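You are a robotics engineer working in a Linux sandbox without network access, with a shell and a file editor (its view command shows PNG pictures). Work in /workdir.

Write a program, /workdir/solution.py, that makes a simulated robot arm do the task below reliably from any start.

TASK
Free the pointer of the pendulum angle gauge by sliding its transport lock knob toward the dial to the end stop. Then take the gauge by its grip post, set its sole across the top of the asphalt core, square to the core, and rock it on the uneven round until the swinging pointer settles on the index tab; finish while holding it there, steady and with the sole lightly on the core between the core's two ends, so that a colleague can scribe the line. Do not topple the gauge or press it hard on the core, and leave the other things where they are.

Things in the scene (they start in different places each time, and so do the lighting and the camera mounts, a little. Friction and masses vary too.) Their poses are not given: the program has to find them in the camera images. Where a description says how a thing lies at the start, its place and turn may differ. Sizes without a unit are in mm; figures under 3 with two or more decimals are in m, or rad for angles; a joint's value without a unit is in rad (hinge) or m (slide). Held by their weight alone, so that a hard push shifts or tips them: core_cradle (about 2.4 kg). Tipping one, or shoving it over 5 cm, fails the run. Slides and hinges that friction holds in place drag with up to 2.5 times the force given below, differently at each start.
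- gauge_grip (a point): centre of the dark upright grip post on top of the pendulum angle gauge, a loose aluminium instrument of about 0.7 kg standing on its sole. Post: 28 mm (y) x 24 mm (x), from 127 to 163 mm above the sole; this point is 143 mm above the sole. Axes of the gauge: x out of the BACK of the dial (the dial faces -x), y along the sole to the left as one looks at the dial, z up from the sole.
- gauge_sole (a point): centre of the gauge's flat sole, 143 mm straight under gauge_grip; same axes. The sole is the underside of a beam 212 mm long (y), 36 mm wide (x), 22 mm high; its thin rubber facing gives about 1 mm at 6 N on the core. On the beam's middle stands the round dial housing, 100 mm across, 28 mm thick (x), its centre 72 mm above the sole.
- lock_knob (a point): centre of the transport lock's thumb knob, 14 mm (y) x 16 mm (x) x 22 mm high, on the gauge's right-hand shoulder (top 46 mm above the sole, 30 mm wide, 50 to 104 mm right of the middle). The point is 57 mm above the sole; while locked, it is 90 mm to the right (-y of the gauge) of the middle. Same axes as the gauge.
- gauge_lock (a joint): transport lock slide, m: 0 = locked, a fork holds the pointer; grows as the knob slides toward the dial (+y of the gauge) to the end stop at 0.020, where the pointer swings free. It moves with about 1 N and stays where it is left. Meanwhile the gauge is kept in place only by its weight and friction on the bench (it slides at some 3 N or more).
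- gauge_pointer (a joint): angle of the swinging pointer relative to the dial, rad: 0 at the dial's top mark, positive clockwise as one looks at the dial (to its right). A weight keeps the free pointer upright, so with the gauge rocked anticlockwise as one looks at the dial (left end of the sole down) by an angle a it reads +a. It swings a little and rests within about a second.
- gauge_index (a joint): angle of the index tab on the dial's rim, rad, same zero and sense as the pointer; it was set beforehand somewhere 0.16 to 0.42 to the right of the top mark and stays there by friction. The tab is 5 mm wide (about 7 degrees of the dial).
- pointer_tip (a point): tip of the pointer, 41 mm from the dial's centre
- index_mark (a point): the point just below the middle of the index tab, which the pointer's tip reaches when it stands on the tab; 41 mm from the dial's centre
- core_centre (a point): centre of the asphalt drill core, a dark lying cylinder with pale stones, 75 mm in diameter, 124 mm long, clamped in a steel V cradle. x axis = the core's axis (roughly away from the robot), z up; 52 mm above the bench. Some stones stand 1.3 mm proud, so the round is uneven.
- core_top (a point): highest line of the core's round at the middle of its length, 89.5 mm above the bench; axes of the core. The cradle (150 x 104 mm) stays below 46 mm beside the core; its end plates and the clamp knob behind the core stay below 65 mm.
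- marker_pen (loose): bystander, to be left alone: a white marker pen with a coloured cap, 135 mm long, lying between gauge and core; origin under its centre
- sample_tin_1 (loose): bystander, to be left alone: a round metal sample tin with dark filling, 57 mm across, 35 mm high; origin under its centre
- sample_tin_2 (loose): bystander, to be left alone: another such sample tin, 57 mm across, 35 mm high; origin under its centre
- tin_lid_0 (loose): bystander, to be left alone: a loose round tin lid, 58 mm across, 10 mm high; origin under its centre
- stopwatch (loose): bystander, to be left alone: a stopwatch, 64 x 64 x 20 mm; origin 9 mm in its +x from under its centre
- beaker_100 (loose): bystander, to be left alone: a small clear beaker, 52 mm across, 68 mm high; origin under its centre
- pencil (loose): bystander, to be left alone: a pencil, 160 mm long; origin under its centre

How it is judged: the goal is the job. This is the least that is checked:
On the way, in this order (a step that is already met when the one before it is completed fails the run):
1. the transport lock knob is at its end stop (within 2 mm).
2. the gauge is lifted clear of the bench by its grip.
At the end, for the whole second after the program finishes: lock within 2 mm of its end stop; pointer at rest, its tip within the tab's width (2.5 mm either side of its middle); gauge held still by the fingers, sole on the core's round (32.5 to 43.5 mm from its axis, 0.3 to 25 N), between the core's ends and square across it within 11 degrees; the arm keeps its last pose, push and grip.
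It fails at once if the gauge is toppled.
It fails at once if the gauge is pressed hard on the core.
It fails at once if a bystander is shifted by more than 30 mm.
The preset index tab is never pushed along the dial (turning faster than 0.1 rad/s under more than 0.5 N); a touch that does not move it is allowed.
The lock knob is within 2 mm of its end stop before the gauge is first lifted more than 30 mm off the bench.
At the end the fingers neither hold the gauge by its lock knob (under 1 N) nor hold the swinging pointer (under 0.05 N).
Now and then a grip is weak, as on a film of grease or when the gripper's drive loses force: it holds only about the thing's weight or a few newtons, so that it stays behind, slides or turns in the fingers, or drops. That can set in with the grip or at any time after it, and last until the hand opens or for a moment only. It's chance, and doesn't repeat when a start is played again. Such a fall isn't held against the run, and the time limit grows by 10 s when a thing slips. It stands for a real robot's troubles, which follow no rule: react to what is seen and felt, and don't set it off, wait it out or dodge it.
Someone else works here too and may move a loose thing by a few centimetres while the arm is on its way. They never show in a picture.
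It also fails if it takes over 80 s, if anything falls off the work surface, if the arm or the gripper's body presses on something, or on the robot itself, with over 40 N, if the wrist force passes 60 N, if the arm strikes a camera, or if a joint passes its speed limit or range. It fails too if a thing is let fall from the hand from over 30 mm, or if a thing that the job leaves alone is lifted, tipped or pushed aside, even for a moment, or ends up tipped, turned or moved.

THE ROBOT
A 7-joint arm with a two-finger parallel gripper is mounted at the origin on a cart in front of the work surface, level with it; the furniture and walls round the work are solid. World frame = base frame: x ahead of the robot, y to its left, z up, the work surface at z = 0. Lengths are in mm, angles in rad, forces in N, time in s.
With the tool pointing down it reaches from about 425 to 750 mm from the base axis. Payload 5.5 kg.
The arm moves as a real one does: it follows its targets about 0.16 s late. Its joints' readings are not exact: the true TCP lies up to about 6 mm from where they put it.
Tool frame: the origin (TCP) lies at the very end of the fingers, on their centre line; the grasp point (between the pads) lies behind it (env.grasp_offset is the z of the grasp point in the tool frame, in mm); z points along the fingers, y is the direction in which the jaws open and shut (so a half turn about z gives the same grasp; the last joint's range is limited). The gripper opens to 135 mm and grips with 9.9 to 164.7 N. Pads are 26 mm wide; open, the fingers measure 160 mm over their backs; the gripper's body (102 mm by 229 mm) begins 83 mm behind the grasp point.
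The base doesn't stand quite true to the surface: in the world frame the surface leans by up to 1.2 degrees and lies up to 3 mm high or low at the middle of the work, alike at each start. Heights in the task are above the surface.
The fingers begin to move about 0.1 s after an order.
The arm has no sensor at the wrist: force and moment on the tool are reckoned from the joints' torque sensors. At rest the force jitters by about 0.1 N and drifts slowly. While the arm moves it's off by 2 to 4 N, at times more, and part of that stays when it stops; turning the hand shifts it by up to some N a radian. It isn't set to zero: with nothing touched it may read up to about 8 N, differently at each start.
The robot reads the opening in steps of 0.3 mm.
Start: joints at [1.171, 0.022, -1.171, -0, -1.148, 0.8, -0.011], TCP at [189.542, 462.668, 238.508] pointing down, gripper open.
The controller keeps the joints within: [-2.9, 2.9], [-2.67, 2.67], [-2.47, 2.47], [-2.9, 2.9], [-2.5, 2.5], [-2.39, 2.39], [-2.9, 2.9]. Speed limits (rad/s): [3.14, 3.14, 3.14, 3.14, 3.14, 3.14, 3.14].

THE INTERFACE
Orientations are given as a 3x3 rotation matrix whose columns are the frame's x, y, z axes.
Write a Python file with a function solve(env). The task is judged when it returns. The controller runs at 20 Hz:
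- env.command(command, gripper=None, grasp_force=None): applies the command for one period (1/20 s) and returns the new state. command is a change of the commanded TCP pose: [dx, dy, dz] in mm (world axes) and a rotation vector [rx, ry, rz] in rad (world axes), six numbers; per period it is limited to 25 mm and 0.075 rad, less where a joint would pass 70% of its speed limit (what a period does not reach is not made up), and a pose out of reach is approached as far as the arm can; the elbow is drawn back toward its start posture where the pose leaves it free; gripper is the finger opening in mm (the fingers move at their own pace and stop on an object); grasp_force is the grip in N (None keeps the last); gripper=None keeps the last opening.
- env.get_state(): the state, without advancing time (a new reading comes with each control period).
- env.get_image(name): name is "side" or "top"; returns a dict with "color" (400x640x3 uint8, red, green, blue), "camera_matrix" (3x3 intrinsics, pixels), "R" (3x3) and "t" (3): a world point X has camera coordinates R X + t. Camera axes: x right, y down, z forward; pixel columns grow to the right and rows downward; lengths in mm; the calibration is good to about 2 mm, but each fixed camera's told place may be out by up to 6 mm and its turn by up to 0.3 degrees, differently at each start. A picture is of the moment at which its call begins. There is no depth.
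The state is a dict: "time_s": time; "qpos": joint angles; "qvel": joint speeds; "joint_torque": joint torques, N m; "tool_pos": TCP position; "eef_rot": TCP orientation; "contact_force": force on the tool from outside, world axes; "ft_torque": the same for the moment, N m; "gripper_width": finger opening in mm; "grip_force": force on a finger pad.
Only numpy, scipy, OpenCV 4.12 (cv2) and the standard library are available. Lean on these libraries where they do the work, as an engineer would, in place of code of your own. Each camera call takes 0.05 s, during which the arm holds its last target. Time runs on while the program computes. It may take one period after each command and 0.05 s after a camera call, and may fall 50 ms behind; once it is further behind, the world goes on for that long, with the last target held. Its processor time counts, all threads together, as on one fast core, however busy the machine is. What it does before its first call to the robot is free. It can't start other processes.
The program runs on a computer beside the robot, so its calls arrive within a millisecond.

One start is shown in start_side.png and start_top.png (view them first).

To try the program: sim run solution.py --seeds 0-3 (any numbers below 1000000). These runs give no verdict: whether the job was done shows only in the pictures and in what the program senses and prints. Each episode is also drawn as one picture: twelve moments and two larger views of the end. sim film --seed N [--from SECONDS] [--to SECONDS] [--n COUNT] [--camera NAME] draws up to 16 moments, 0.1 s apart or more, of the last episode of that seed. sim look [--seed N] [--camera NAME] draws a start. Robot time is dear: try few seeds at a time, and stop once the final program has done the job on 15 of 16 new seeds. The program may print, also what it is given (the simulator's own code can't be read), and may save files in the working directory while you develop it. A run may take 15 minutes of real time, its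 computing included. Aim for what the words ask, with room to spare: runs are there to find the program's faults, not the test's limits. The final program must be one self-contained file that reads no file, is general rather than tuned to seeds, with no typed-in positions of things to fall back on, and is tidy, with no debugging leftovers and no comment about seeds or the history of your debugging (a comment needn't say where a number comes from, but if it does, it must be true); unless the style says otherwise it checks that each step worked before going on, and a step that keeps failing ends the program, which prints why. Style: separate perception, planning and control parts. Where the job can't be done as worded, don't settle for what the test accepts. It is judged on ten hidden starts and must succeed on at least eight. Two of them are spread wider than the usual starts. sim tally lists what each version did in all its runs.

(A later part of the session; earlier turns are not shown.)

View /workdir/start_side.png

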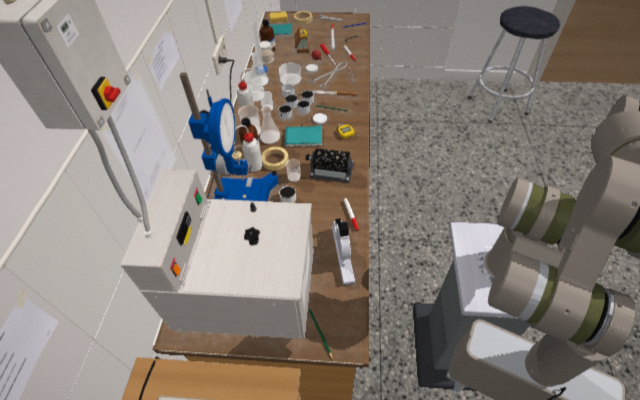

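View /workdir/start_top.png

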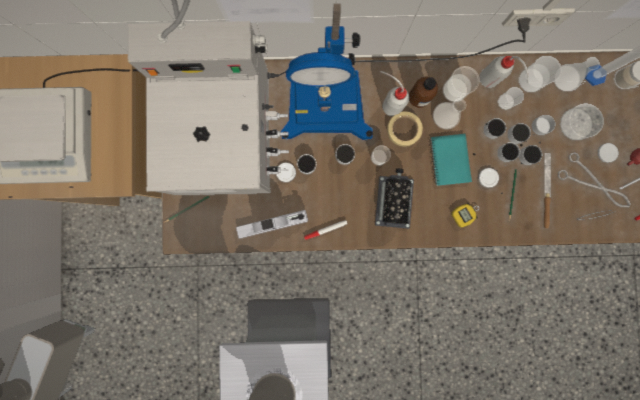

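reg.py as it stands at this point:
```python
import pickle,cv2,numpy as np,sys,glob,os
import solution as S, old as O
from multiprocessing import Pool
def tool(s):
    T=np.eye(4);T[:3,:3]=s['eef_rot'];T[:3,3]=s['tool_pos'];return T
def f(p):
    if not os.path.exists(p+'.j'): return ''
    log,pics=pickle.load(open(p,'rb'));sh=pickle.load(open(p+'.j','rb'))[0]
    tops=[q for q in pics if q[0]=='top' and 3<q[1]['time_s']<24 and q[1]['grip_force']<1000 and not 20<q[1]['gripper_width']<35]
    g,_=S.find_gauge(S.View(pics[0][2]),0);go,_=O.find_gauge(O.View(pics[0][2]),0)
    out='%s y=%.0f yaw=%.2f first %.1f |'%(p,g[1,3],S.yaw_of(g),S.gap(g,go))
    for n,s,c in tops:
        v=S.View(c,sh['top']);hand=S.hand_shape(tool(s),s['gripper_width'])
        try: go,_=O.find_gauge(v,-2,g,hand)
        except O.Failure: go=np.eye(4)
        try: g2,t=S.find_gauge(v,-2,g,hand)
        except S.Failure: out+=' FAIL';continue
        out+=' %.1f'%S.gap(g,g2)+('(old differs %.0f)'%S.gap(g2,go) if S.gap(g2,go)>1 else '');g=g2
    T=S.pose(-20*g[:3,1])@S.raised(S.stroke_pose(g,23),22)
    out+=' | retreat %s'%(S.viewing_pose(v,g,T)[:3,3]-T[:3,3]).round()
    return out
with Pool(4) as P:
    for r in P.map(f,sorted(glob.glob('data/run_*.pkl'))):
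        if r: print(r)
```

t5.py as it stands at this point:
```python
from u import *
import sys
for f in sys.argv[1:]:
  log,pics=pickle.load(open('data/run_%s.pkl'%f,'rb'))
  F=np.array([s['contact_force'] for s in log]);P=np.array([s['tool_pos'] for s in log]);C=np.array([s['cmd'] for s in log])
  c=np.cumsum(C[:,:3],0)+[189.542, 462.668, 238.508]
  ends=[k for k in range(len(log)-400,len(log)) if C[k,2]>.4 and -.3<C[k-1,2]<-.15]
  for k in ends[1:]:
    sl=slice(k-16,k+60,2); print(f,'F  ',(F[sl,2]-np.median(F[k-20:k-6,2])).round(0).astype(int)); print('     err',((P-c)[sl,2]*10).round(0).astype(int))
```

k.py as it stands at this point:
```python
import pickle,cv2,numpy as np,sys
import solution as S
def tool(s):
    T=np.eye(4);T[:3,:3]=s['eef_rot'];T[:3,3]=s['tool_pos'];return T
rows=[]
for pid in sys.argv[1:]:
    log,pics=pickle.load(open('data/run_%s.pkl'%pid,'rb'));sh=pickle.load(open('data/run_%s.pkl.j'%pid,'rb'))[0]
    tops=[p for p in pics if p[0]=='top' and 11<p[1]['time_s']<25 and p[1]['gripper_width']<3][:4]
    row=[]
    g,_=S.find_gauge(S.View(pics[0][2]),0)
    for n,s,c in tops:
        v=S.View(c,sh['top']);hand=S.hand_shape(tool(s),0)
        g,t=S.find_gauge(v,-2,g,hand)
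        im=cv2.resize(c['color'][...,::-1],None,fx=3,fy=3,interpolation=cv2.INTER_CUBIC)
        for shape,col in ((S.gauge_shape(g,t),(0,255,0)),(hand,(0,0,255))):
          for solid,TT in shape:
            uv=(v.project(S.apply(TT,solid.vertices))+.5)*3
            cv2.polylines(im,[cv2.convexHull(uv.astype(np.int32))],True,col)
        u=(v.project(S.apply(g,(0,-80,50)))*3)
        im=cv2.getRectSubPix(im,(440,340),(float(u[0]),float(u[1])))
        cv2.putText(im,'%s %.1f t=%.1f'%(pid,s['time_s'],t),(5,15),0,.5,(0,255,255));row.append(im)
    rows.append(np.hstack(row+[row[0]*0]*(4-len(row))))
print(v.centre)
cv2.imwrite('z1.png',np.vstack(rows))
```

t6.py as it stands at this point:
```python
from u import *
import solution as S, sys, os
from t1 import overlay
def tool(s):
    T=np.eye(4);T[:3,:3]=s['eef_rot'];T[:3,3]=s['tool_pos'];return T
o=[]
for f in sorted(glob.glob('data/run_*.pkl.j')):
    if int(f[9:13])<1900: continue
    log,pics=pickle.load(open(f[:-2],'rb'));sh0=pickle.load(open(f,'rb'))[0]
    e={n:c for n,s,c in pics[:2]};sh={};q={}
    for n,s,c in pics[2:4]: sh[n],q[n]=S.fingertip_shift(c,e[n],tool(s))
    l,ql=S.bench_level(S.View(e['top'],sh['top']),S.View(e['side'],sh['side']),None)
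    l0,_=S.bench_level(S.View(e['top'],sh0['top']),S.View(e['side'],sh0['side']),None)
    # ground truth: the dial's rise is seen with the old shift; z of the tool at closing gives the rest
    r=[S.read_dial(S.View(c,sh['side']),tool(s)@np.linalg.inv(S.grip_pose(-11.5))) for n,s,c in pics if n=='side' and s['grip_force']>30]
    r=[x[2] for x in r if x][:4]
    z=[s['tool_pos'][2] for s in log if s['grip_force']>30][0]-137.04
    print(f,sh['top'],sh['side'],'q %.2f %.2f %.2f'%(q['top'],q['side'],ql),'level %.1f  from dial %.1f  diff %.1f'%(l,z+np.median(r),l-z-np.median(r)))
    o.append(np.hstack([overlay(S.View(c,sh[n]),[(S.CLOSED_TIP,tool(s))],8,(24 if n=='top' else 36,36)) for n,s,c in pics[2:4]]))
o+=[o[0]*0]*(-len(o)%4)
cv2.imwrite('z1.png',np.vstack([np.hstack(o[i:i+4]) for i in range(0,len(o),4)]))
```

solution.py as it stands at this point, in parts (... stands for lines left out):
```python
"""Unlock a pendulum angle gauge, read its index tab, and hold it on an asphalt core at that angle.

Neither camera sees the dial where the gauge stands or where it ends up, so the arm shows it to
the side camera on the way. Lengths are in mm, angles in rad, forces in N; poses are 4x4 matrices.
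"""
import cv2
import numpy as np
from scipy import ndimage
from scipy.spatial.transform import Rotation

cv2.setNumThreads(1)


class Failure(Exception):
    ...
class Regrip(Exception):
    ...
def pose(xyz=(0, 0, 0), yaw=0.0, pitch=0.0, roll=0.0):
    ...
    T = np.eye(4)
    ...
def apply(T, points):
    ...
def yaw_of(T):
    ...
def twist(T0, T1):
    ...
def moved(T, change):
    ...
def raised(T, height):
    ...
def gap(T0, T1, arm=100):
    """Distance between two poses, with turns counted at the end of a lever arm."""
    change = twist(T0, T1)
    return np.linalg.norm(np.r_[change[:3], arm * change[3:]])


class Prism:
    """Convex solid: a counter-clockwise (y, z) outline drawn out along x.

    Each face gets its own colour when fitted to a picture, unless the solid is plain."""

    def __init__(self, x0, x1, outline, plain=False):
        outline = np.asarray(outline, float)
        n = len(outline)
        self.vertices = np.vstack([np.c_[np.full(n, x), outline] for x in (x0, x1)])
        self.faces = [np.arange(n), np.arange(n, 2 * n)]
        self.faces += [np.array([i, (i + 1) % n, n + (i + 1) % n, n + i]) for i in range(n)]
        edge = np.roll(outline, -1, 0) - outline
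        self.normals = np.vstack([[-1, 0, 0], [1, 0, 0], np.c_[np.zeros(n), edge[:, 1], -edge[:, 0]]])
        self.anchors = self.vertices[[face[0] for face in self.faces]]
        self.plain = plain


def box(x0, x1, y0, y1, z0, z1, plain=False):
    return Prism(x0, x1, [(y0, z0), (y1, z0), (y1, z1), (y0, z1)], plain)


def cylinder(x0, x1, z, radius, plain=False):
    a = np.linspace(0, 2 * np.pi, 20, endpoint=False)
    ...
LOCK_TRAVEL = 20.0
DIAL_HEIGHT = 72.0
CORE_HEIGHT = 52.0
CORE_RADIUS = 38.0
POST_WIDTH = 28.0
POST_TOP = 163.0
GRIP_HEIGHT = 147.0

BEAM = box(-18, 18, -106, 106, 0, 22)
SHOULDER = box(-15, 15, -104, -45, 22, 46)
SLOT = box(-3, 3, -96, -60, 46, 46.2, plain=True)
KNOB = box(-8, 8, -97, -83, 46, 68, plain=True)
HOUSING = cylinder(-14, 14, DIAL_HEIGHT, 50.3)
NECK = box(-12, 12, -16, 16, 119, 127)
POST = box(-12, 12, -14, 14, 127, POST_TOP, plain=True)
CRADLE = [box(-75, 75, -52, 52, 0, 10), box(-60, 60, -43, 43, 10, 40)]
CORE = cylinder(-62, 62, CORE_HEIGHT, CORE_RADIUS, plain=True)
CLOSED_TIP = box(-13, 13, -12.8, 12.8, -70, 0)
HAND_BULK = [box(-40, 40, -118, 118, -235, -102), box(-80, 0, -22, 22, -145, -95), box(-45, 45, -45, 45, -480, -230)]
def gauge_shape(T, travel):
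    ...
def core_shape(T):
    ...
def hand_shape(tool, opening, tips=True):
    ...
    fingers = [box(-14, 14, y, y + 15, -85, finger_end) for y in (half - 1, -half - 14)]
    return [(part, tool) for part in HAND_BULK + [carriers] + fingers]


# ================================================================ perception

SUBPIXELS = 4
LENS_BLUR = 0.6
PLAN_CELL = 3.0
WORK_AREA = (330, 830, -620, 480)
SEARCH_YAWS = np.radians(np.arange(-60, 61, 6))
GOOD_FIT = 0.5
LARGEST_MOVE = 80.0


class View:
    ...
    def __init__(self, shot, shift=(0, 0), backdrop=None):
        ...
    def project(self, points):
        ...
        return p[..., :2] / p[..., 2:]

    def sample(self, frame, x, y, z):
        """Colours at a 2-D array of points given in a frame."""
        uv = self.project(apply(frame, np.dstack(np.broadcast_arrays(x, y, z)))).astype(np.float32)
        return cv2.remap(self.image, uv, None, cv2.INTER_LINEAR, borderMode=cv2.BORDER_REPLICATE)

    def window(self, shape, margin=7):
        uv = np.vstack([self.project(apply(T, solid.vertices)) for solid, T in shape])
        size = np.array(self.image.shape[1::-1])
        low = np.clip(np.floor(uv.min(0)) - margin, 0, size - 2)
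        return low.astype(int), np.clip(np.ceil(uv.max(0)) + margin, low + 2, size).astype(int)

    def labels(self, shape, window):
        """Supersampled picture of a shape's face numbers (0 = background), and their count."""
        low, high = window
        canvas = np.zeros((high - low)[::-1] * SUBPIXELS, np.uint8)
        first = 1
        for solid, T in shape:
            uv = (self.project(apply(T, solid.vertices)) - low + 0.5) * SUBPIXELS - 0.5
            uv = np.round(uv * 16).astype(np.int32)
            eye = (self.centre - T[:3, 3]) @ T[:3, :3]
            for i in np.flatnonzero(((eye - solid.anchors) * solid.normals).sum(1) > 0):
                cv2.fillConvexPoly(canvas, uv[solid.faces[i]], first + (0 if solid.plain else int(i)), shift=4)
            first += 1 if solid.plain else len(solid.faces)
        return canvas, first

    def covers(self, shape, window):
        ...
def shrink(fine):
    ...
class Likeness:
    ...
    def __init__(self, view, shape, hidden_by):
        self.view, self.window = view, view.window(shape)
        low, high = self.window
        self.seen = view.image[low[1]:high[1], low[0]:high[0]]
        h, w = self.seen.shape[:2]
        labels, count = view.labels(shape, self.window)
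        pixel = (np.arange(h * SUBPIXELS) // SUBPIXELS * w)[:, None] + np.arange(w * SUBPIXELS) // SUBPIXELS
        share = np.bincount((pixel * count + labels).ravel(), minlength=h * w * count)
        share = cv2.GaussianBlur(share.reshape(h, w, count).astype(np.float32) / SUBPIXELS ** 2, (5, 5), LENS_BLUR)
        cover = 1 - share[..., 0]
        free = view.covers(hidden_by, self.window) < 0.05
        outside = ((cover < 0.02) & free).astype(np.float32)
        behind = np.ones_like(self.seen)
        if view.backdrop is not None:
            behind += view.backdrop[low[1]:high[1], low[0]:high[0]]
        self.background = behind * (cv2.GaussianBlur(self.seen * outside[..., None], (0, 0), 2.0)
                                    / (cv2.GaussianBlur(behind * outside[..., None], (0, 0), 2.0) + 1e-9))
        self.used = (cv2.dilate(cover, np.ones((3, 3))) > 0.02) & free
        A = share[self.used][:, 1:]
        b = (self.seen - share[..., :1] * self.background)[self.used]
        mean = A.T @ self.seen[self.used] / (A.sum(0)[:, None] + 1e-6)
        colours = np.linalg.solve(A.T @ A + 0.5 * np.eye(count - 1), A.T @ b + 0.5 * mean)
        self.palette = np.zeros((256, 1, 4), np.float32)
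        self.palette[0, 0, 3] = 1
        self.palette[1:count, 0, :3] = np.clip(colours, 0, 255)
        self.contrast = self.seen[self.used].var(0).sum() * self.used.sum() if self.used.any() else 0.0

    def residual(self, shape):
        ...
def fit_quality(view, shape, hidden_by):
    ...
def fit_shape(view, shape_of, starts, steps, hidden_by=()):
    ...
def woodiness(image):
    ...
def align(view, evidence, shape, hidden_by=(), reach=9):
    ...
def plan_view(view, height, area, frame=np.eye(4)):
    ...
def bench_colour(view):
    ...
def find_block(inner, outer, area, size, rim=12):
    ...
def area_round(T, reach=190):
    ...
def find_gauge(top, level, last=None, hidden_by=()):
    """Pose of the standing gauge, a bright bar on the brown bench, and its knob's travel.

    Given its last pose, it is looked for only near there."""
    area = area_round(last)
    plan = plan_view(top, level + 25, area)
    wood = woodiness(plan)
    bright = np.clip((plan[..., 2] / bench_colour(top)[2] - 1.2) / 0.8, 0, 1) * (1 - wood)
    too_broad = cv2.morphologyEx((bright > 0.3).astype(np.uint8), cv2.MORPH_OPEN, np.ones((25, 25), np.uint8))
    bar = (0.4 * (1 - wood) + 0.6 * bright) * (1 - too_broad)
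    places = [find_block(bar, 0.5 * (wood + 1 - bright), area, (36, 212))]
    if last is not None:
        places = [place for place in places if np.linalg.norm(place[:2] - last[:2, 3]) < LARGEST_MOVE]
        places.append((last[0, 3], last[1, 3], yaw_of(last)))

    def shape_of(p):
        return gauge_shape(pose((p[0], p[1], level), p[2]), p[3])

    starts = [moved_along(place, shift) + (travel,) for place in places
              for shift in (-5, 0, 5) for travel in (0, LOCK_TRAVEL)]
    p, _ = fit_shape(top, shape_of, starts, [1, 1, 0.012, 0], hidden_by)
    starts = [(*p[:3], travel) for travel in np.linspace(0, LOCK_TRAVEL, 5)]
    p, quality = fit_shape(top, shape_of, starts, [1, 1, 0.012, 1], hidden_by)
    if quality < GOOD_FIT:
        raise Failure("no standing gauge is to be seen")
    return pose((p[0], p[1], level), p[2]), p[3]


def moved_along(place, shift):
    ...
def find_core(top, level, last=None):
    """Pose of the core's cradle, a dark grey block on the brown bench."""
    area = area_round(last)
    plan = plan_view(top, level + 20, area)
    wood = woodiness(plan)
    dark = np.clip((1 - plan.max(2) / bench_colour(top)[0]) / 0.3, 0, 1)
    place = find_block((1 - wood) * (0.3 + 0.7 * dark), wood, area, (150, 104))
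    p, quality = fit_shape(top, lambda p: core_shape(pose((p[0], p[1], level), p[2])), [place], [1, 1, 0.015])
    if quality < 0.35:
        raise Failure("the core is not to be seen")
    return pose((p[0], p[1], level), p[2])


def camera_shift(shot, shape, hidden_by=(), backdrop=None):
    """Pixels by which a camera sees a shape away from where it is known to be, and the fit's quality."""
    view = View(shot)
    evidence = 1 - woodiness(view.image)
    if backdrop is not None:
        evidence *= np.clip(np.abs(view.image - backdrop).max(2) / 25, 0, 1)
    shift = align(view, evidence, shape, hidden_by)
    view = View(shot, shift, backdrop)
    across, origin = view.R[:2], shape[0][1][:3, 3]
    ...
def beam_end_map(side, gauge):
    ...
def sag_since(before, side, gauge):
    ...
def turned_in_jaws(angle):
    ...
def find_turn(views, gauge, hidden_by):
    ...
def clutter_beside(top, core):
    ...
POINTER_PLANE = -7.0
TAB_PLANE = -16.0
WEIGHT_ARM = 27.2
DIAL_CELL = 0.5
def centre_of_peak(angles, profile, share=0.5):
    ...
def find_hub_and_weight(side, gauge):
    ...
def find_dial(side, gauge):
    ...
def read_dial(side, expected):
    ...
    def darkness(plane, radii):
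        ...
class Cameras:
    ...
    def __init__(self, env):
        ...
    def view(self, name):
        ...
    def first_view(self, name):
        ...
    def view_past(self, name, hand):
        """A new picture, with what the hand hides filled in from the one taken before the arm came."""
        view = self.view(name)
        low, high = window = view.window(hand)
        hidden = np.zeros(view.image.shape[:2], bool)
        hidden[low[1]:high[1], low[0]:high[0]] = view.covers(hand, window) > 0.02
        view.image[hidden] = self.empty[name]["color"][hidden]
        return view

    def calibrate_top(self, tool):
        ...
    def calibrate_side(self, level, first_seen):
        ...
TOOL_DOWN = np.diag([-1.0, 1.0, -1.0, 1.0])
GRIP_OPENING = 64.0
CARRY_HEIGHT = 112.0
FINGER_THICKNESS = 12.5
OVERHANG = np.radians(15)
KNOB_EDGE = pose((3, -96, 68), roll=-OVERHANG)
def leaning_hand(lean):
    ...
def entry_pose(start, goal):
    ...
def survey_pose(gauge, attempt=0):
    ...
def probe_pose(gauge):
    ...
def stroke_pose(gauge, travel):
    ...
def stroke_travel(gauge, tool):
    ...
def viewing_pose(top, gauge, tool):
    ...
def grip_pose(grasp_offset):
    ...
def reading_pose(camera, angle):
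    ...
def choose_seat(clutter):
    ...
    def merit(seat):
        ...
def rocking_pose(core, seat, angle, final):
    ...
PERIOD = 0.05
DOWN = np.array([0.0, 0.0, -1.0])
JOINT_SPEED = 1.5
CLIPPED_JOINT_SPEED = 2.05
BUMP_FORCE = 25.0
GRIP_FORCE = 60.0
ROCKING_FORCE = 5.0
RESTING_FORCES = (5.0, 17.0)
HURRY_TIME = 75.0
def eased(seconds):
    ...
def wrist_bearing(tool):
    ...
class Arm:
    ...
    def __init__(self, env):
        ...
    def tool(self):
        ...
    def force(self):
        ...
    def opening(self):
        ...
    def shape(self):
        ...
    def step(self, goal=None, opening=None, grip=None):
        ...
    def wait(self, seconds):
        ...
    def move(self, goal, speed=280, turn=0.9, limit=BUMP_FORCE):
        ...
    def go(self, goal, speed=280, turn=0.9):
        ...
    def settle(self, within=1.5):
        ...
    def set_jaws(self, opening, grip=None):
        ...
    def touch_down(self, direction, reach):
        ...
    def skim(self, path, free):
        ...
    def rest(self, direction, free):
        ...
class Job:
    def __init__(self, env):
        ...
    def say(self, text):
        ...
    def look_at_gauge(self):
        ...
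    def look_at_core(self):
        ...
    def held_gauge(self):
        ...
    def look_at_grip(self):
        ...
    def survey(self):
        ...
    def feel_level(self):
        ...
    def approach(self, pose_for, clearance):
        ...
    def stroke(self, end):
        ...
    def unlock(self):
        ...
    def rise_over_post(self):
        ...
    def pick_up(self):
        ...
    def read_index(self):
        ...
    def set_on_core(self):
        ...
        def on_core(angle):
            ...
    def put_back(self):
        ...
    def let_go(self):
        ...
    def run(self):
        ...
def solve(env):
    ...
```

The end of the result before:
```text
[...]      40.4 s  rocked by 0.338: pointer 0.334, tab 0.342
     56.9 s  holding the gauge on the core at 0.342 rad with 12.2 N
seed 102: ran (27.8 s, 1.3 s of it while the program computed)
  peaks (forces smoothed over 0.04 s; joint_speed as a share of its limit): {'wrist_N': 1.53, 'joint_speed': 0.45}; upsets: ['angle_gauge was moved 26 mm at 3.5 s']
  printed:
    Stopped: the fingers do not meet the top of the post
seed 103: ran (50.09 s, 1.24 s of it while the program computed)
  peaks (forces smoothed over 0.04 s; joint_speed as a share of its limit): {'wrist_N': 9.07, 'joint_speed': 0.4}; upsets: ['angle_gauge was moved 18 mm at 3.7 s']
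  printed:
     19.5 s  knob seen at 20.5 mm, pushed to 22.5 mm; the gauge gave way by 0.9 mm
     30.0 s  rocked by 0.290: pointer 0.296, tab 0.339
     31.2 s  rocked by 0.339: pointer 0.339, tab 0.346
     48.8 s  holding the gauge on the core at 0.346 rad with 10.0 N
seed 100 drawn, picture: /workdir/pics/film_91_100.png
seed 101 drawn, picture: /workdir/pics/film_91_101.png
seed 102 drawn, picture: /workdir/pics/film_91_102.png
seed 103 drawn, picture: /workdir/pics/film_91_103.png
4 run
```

```bash
cd /workdir && python3 reg.py | grep "differs\|FAIL"; cat solution.py dev.py > r.py; sim run r.py --seeds 101,102 | tee out | grep -v "drawn\|printed"
```

View /workdir/pics/film_91_102.png

```text
data/run_2984.pkl y=181 yaw=0.23 first 0.0 | 14.3 0.2 2.1(old differs 126) | retreat [-13. -83.  35.]
data/run_3257.pkl y=181 yaw=0.23 first 0.0 | 14.3 0.0 3.1(old differs 125) 0.7(old differs 126) 3.0 0.9 2.9 0.6 0.3 | retreat [-13. -83.  35.]
seed 101: ran (58.9 s, 1.65 s of it while the program computed)
  peaks (forces smoothed over 0.04 s; joint_speed as a share of its limit): {'wrist_N': 7.71, 'joint_speed': 0.51}
       shift [1.24 1.01] 0.90
       shift [ 0.72 -2.13] 0.81
     20.6 s  knob seen at 18.5 mm, pushed to 15.7 mm; the gauge gave way by 7.9 mm
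     27.6 s  knob seen at 21.8 mm, pushed to 17.8 mm; the gauge gave way by 5.7 mm
     39.0 s  rocked by 0.290: pointer 0.283, tab 0.337
     40.2 s  rocked by 0.337: pointer 0.335, tab 0.342
     56.4 s  holding the gauge on the core at 0.342 rad with 11.8 N
       gauge [505.15  80.51  -3.1 ] -0.44 core [ 565.06 -318.3 ] -0.23 along (42, 0) after -0.2..0.1
       qmax 2.22 rise [ 0.3  0.2  0.3  0.1 -0.3  0.4  0.4  0.2]
       touches 2 h 3.6 peak 10.7
       data/run_3473.pkl
seed 102: ran (29.11 s, 1.11 s of it while the program computed)
  peaks (forces smoothed over 0.04 s; joint_speed as a share of its limit): {'wrist_N': 1.52, 'joint_speed': 0.45}; upsets: ['angle_gauge was moved 26 mm at 3.6 s']
       shift [ 0.01 -1.11] 0.96
    Stopped: the fingers do not meet the top of the post
       gauge [475.34 190.35   0.  ] -0.19 core [ 589.66 -317.89] -0.08 along None after -0.0..0.9
       qmax 2.17 rise []
       data/run_3474.pkl
2 run
```

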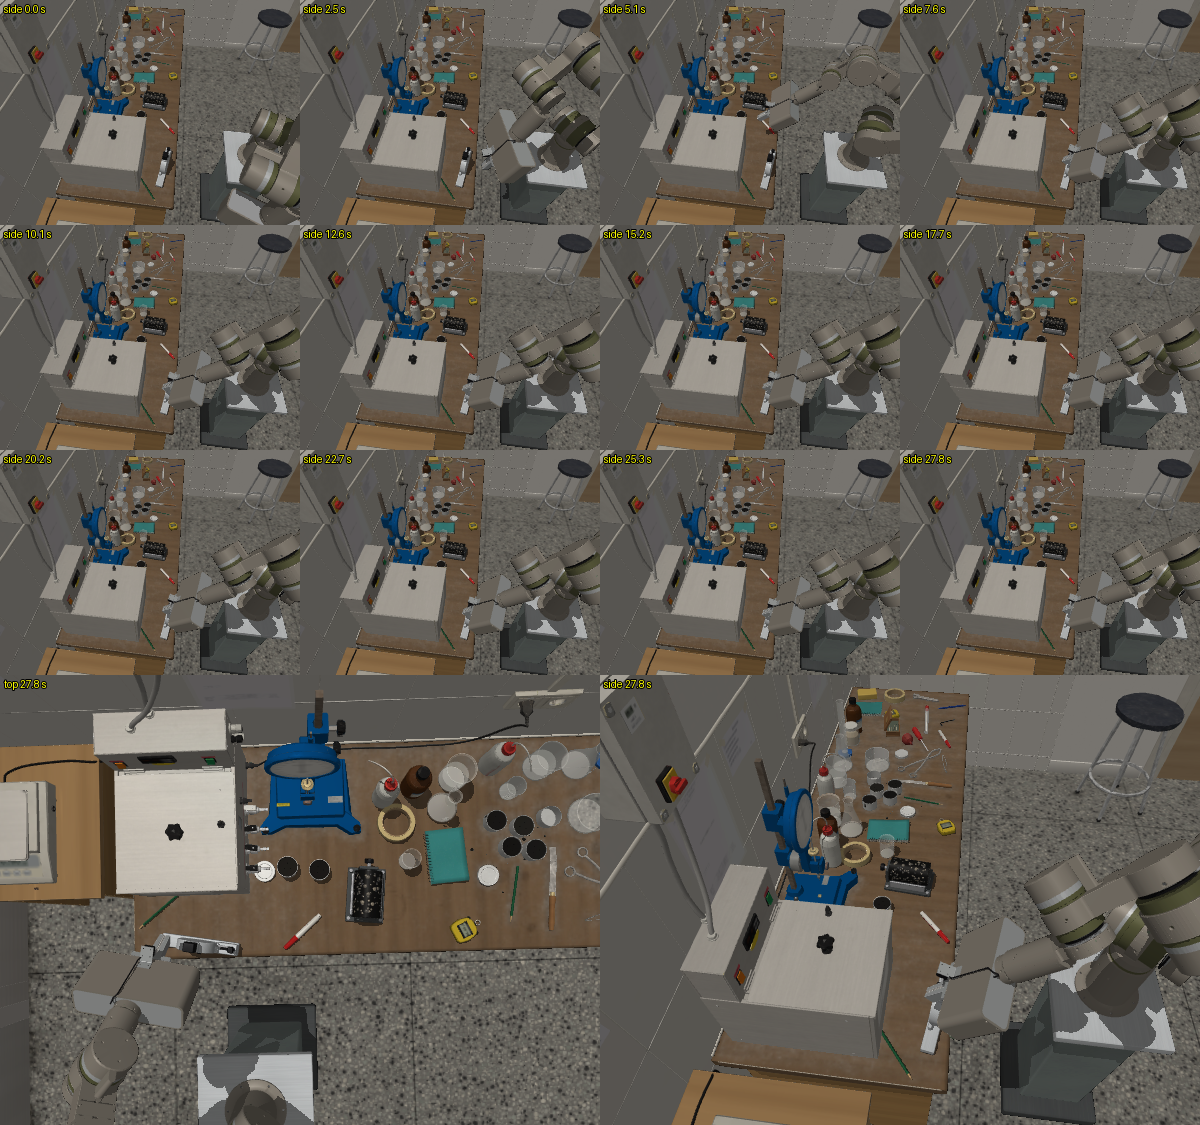

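```bash
cd /workdir && cat > k3.py <<'E'
import pickle,cv2,numpy as np,sys
import solution as S
def tool(s):
    T=np.eye(4);T[:3,:3]=s['eef_rot'];T[:3,3]=s['tool_pos'];return T
pid=sys.argv[1]
log,pics=pickle.load(open('data/run_%s.pkl'%pid,'rb'));sh=pickle.load(open('data/run_%s.pkl.j'%pid,'rb'))[0]
g=None;a=[]
for i,(n,s,c) in enumerate(pics[:11]):
    if n!='top' or i==2: continue
    v=S.View(c,sh['top'] if i else (0,0));hand=S.hand_shape(tool(s),s['gripper_width']) if i else ()
    g,t=S.find_gauge(v,0,g,hand)
    q=S.fit_quality(v,S.gauge_shape(g,t),hand);print(s['time_s'],g[:2,3],S.yaw_of(g),t,q)
    Z=3
    im=cv2.resize(c['color'][...,::-1],None,fx=Z,fy=Z,interpolation=cv2.INTER_CUBIC);im0=im.copy()
    for solid,TT in S.gauge_shape(g,t):
        uv=(v.project(S.apply(TT,solid.vertices))+.5)*Z
        cv2.polylines(im,[cv2.convexHull(uv.astype(np.int32))],True,(0,255,0))
    u=(v.project(S.apply(g,(0,0,50)))*Z)
    im,im0=[cv2.getRectSubPix(i,(440,240),(float(u[0]),float(u[1]))) for i in (im,im0)]
    cv2.putText(im,'%s %.1f t=%.1f'%(pid,s['time_s'],t),(5,15),0,.5,(0,255,255));a.append(np.vstack([im0,im]))
cv2.imwrite('z1.png',np.hstack(a[:4]))
E
python3 k3.py 3474
```

View /workdir/z1.png

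```text
0.0 [491.50457954 133.90037212] -0.166666138900087 -1.4231889681201622 0.8875087914007251
4.9167 [476.26371146 193.90690547] -0.2035265997161254 14.935427495680123 0.8105450524208786
7.275 [475.68392362 192.6793677 ] -0.19460963022163724 -5.800130936066105 0.7580605605918292
8.2333 [475.56720763 192.58161178] -0.1945398100049004 -5.688386630634681 0.7457956115241877
13.7833 [475.43894223 191.10112608] -0.1941903572671359 -4.028439775095502 0.7554808169818068
15.225 [475.32908875 191.27942012] -0.19277978442985796 -4.285984361891236 0.7452015348892589
20.6917 [475.34221305 190.37032094] -0.19476919741201665 -3.444214994976366 0.7510510661682158
21.4417 [475.39898388 191.18105345] -0.19460344114335434 -4.338921977278461 0.7432695696072964
```

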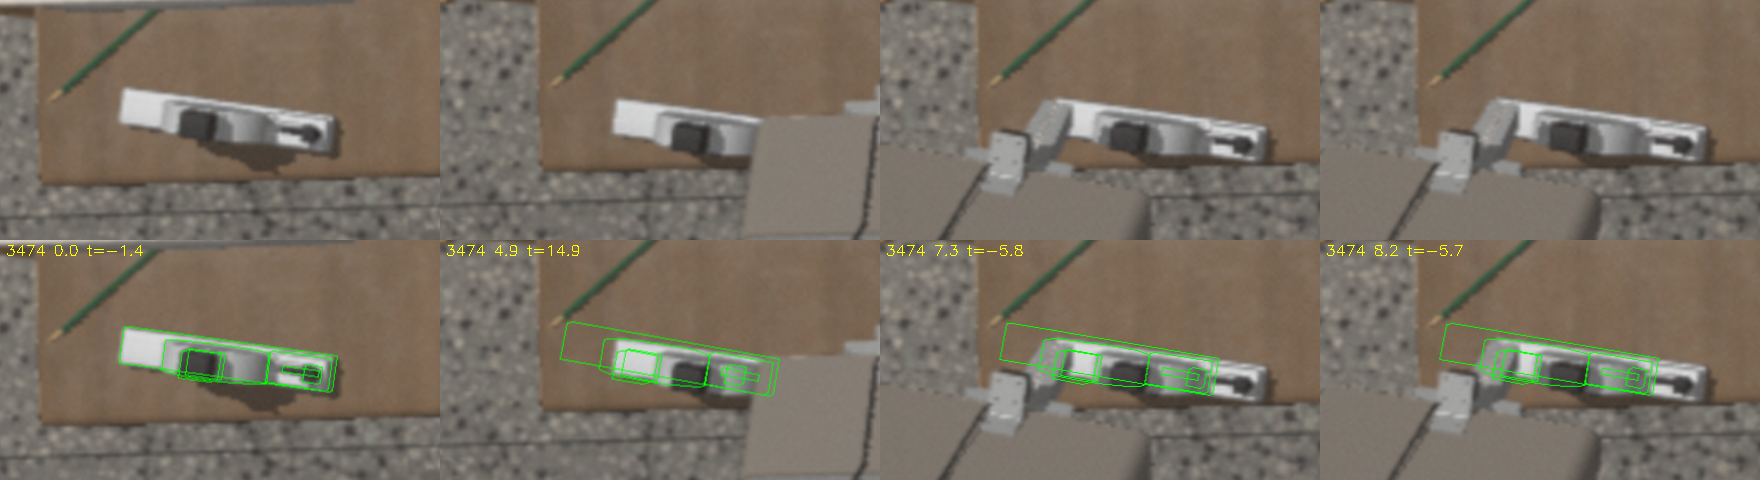

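```bash
cd /workdir && cp solution.py old.py && python3 - <<'E'
s=open('solution.py').read()
def rep(a,b):
    global s
    assert s.count(a)==1,a
    s=s.replace(a,b)
s=s.replace('plain=False','dark=False').replace('plain=True','dark=True').replace('solid.plain','solid.dark').replace('self.plain = plain','self.dark = dark').replace(', plain)',', dark)')
rep('Each face gets its own colour when fitted to a picture, unless the solid is plain.','When fitted to a picture each face gets its own colour, but a dark solid gets one dark colour.')
rep('''LENS_BLUR = 0.6
''','''LENS_BLUR = 0.6
DARK_LEVEL = 80
''')
rep('''        self.palette[1:count, 0, :3] = np.clip(colours, 0, 255)
''','''        ceiling = np.concatenate([[DARK_LEVEL] if solid.dark else [255] * len(solid.faces) for solid, _ in shape])
        self.palette[1:count, 0, :3] = np.clip(colours, 0, ceiling[:, None])
''')
rep('''    def window(self, shape, margin=7):''','''    def painted(self, shape, colour):
        """Copy of the view in which what a shape covers is given a colour, or taken from another picture."""
        low, high = window = self.window(shape)
        covered = np.zeros(self.image.shape[:2] + (1,), bool)
        covered[low[1]:high[1], low[0]:high[0], 0] = self.covers(shape, window) > 0.02
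        view = copy.copy(self)
        view.image = np.where(covered, np.float32(colour), self.image)
        return view

    def window(self, shape, margin=7):''')
rep('import cv2\n','import copy\n\nimport cv2\n')
rep('''        view = self.view(name)
        low, high = window = view.window(hand)
        hidden = np.zeros(view.image.shape[:2], bool)
        hidden[low[1]:high[1], low[0]:high[0]] = view.covers(hand, window) > 0.02
        view.image[hidden] = self.empty[name]["color"][hidden]
        return view
''','''        return self.view(name).painted(hand, self.empty[name]["color"])
''')
a=s.index('    area = area_round(last)\n    plan = plan_view(top, level + 25'); b=s.index('    starts = [(*p[:3], travel) for travel')
s=s[:a]+'''    area = area_round(last)
    plan = plan_view(top.painted(hidden_by, np.nan) if hidden_by else top, level + 25, area)
    wood = woodiness(plan)
    bright = np.clip((plan[..., 2] / bench_colour(top)[2] - 1.2) / 0.8, 0, 1) * (1 - wood)
    too_broad = cv2.morphologyEx((bright > 0.3).astype(np.uint8), cv2.MORPH_OPEN, np.ones((25, 25), np.uint8))
    bar = np.nan_to_num((0.4 * (1 - wood) + 0.6 * bright) * (1 - too_broad), nan=0.35)
    found = find_block(bar, np.nan_to_num(0.5 * (wood + 1 - bright), nan=0.7), area, (36, 212))

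    def shape_of(p):
        return gauge_shape(pose((p[0], p[1], level), p[2]), p[3])

    def fit_near(place, shifts):
        starts = [moved_along(place, shift) + (travel,) for shift in shifts for travel in (0, LOCK_TRAVEL)]
        return fit_shape(top, shape_of, starts, [1, 1, 0.012, 0], hidden_by)

    fits = [] if last is None else [fit_near((last[0, 3], last[1, 3], yaw_of(last)), [0])]
    if last is None or (np.linalg.norm(found[:2] - last[:2, 3]) < LARGEST_MOVE
                        and np.linalg.norm(found[:2] - fits[0][0][:2]) > 5):
        fits.append(fit_near(found, range(-18, 19, 6)))
    p, _ = max(fits, key=lambda fit: fit[1])
'''+s[b:]
open('solution.py','w').write(s)
E
cat > stress.py <<'E'
import pickle,cv2,numpy as np,sys,glob,os,time,importlib
S=importlib.import_module(sys.argv[1]); import solution as N
from multiprocessing import Pool
def tool(s):
    T=np.eye(4);T[:3,:3]=s['eef_rot'];T[:3,3]=s['tool_pos'];return T
def f(p):
    if not os.path.exists(p+'.j'): return []
    rng=np.random.default_rng(int(p[9:13]))
    log,pics=pickle.load(open(p,'rb'));sh=pickle.load(open(p+'.j','rb'))[0]
    out=[]
    def pert(g):
        a=rng.uniform(0,6.28);d=rng.uniform(10,45)
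        return N.pose((d*np.cos(a),d*np.sin(a),0))@g@N.pose(yaw=rng.uniform(-.15,.15))
    def trial(kind,v,g,last,hand,info):
        t=time.process_time()
        try: e=N.gap(S.find_gauge(v,-1,last,hand)[0],g)
        except S.Failure: e=999
        out.append((kind,e,time.process_time()-t,p,info))
    v0=N.View(pics[0][2],sh['top']);g,_=N.find_gauge(v0,-1)
    for k in range(8):
        last=pert(g)
        T,o=[(N.survey_pose(last),0),(N.raised(N.probe_pose(last),29),0),(N.raised(N.stroke_pose(last,-8),45),0),(N.raised(last@N.grip_pose(-20),60),64)][k%4]
        hand=N.hand_shape(T,o)
        trial('syn%d'%(k%4),v0.painted(hand,(130,118,105)),g,last,hand,k)
    for i,(n,s,c) in enumerate(pics):
        if n!='top' or i<3 or s['time_s']>24 or 20<s['gripper_width']<35: continue
        v=N.View(c,sh['top']);hand=N.hand_shape(tool(s),s['gripper_width'])
        g2,_=N.find_gauge(v,-1,g,hand)
        if i>5 and N.gap(g,g2)>10: out.append(('jump',N.gap(g,g2),0,p,i))
        g=g2
        trial('still',v,g,g,hand,i)
        trial('real',v,g,pert(g),hand,i)
    return out
with Pool(4) as P: R=sum(P.map(f,sorted(glob.glob('data/run_*.pkl'))),[])
for k in sorted({r[0] for r in R}):
    r=[x for x in R if x[0]==k];e=np.array([x[1] for x in r])
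    print(k,len(r),'>4:',(e>4).sum(),'>10:',(e>10).sum(),'t %.2f'%np.mean([x[2] for x in r]),[(x[3][9:13],x[4],round(x[1])) for x in r if x[1]>6][:12])
E
python3 stress.py old; python3 stress.py solution; python3 k3.py 3474
```

```text
jump 1 >4: 1 >10: 1 t 0.00 [('2520', 8, 14)]
real 341 >4: 18 >10: 17 t 0.32 [('2172', 8, 30), ('2172', 10, 36), ('2172', 12, 24), ('2172', 13, 68), ('2172', 14, 128), ('2284', 11, 46), ('2287', 11, 54), ('2330', 4, 36), ('2517', 7, 36), ('2520', 7, 34), ('2763', 6, 46), ('2796', 7, 39)]
still 341 >4: 1 >10: 0 t 0.19 []
syn0 82 >4: 0 >10: 0 t 0.31 []
syn1 82 >4: 13 >10: 10 t 0.33 [('2346', 1, 999), ('2520', 1, 122), ('2520', 5, 46), ('2522', 5, 6), ('2763', 5, 122), ('2805', 5, 18), ('2814', 5, 116), ('2823', 1, 22), ('2823', 5, 12), ('2929', 5, 999), ('2932', 1, 18)]
syn2 82 >4: 10 >10: 9 t 0.32 [('2286', 6, 39), ('2354', 6, 37), ('2517', 6, 14), ('2763', 2, 30), ('2932', 2, 29), ('2974', 2, 30), ('2974', 6, 31), ('2984', 6, 11), ('3474', 6, 43)]
syn3 82 >4: 15 >10: 13 t 0.33 [('2172', 3, 15), ('2287', 3, 100), ('2346', 7, 146), ('2557', 3, 11), ('2763', 7, 37), ('2814', 3, 38), ('2926', 7, 27), ('2929', 3, 26), ('2929', 7, 39), ('2932', 3, 39), ('2932', 7, 39), ('2974', 7, 31)]
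0.0 [491.49312078 133.90940005] -0.16663083956310162 -1.507297333753327 0.8875521272753517
4.9167 [463.76572609 142.27908722] -0.16597471441067424 0.0 0.9564488147561763
7.275 [463.64295963 142.6629471 ] -0.16274466355489292 -2.452034167417065 0.8527711012936058
8.2333 [463.62251006 142.72485673] -0.1619379326539045 -2.456375132317615 0.8399553004169356
13.7833 [463.66844326 142.76613011] -0.16273108505564038 -2.569643699011184 0.8504317196084462
15.225 [463.60299357 142.75785958] -0.16178195342941507 -2.3877761864996554 0.8405094651601096
20.6917 [463.67428563 142.82219768] -0.16269455189590196 -2.5418302779595585 0.8468373117951207
21.4417 [463.60626232 142.75300405] -0.16195044534031855 -2.4817742358303883 0.8340783120675367
multiprocessing.pool.RemoteTraceback: 
"""
Traceback (most recent call last):
  File "/workdir/stress.py", line 24, in f
    trial('syn%d'%(k%4),v0.painted(hand,(130,118,105)),g,last,hand,k)
    ~~~~~^^^^^^^^^^^^^^^^^^^^^^^^^^^^^^^^^^^^^^^^^^^^^^^^^^^^^^^^^^^^
  File "/workdir/stress.py", line 16, in trial
    try: e=N.gap(S.find_gauge(v,-1,last,hand)[0],g)
                 ~~~~~~~~~~~~^^^^^^^^^^^^^^^^
  File "/workdir/old.py", line 322, in find_gauge
    p, _ = fit_shape(top, shape_of, starts, [1, 1, 0.012, 0], hidden_by)
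           ~~~~~~~~~^^^^^^^^^^^^^^^^^^^^^^^^^^^^^^^^^^^^^^^^^^^^^^^^^^^^
  File "/workdir/old.py", line 238, in fit_shape
    p = np.array(max(starts, key=lambda q: fit_quality(view, shape_of(q), hidden_by)), float)
                 ~~~^^^^^^^^^^^^^^^^^^^^^^^^^^^^^^^^^^^^^^^^^^^^^^^^^^^^^^^^^^^^^^^^^
  File "/workdir/old.py", line 238, in <lambda>
    p = np.array(max(starts, key=lambda q: fit_quality(view, shape_of(q), hidden_by)), float)
                                           ~~~~~~~~~~~^^^^^^^^^^^^^^^^^^^^^^^^^^^^^^
  File "/workdir/old.py", line 229, in fit_quality
    likeness = Likeness(view, shape, hidden_by)
  File "/workdir/old.py", line 199, in __init__
    labels, count = view.labels(shape, self.window)
                    ~~~~~~~~~~~^^^^^^^^^^^^^^^^^^^^
  File "/workdir/solution.py", line 190, in labels
    cv2.fillConvexPoly(canvas, uv[solid.faces[i]], first + (0 if solid.dark else int(i)), shift=4)
                                                                 ^^^^^^^^^^
AttributeError: 'Prism' object has no attribute 'dark'
"""

The above exception was the direct cause of the following exception:

Traceback (most recent call last):
  File "/workdir/stress.py", line 34, in <module>
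    with Pool(4) as P: R=sum(P.map(f,sorted(glob.glob('data/run_*.pkl'))),[])
                             ~~~~~^^^^^^^^^^^^^^^^^^^^^^^^^^^^^^^^^^^^^^^
AttributeError: 'Prism' object has no attribute 'dark'
```

```bash
cd /workdir && python3 - <<'E'
s=open('stress.py').read()
s=s.replace('''        try: e=N.gap(S.find_gauge(v,-1,last,hand)[0],g)
        except S.Failure: e=999
        out.append((kind,e,time.process_time()-t,p,info))''','''        try: G=S.find_gauge(v,-1,last,hand)[0];e=N.gap(G,g)
        except S.Failure: e=999;G=last
        t=time.process_time()-t;im=None
        if e>6:
            im=cv2.resize(v.image.astype(np.uint8)[...,::-1],None,fx=2,fy=2)
            for T,col in ((G,(0,0,255)),(g,(0,255,0))):
              for solid in (N.BEAM,N.POST):
                cv2.polylines(im,[cv2.convexHull(((v.project(N.apply(T,solid.vertices))+.5)*2).astype(np.int32))],True,col)
            im=cv2.getRectSubPix(im,(260,160),tuple(map(float,v.project(g[:3,3])*2)))
            q=[N.fit_quality(v,N.gauge_shape(T,0),hand) for T in (G,g)]
            cv2.putText(im,'%s %.2f/%.2f'%(kind,*q),(3,12),0,.45,(0,255,255))
        out.append((kind,e,t,p,info,im))''').replace("0,p,i))","0,p,i,None))")
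s+='''
l=[r[5] for r in R if r[5] is not None][:48];l+=[l[0]*0]*(-len(l)%7)
cv2.imwrite('z1.png',np.vstack([np.hstack(l[i:i+7]) for i in range(0,len(l),7)]))
'''
open('stress.py','w').write(s)
E
python3 stress.py solution >/dev/null
```

View /workdir/z1.png

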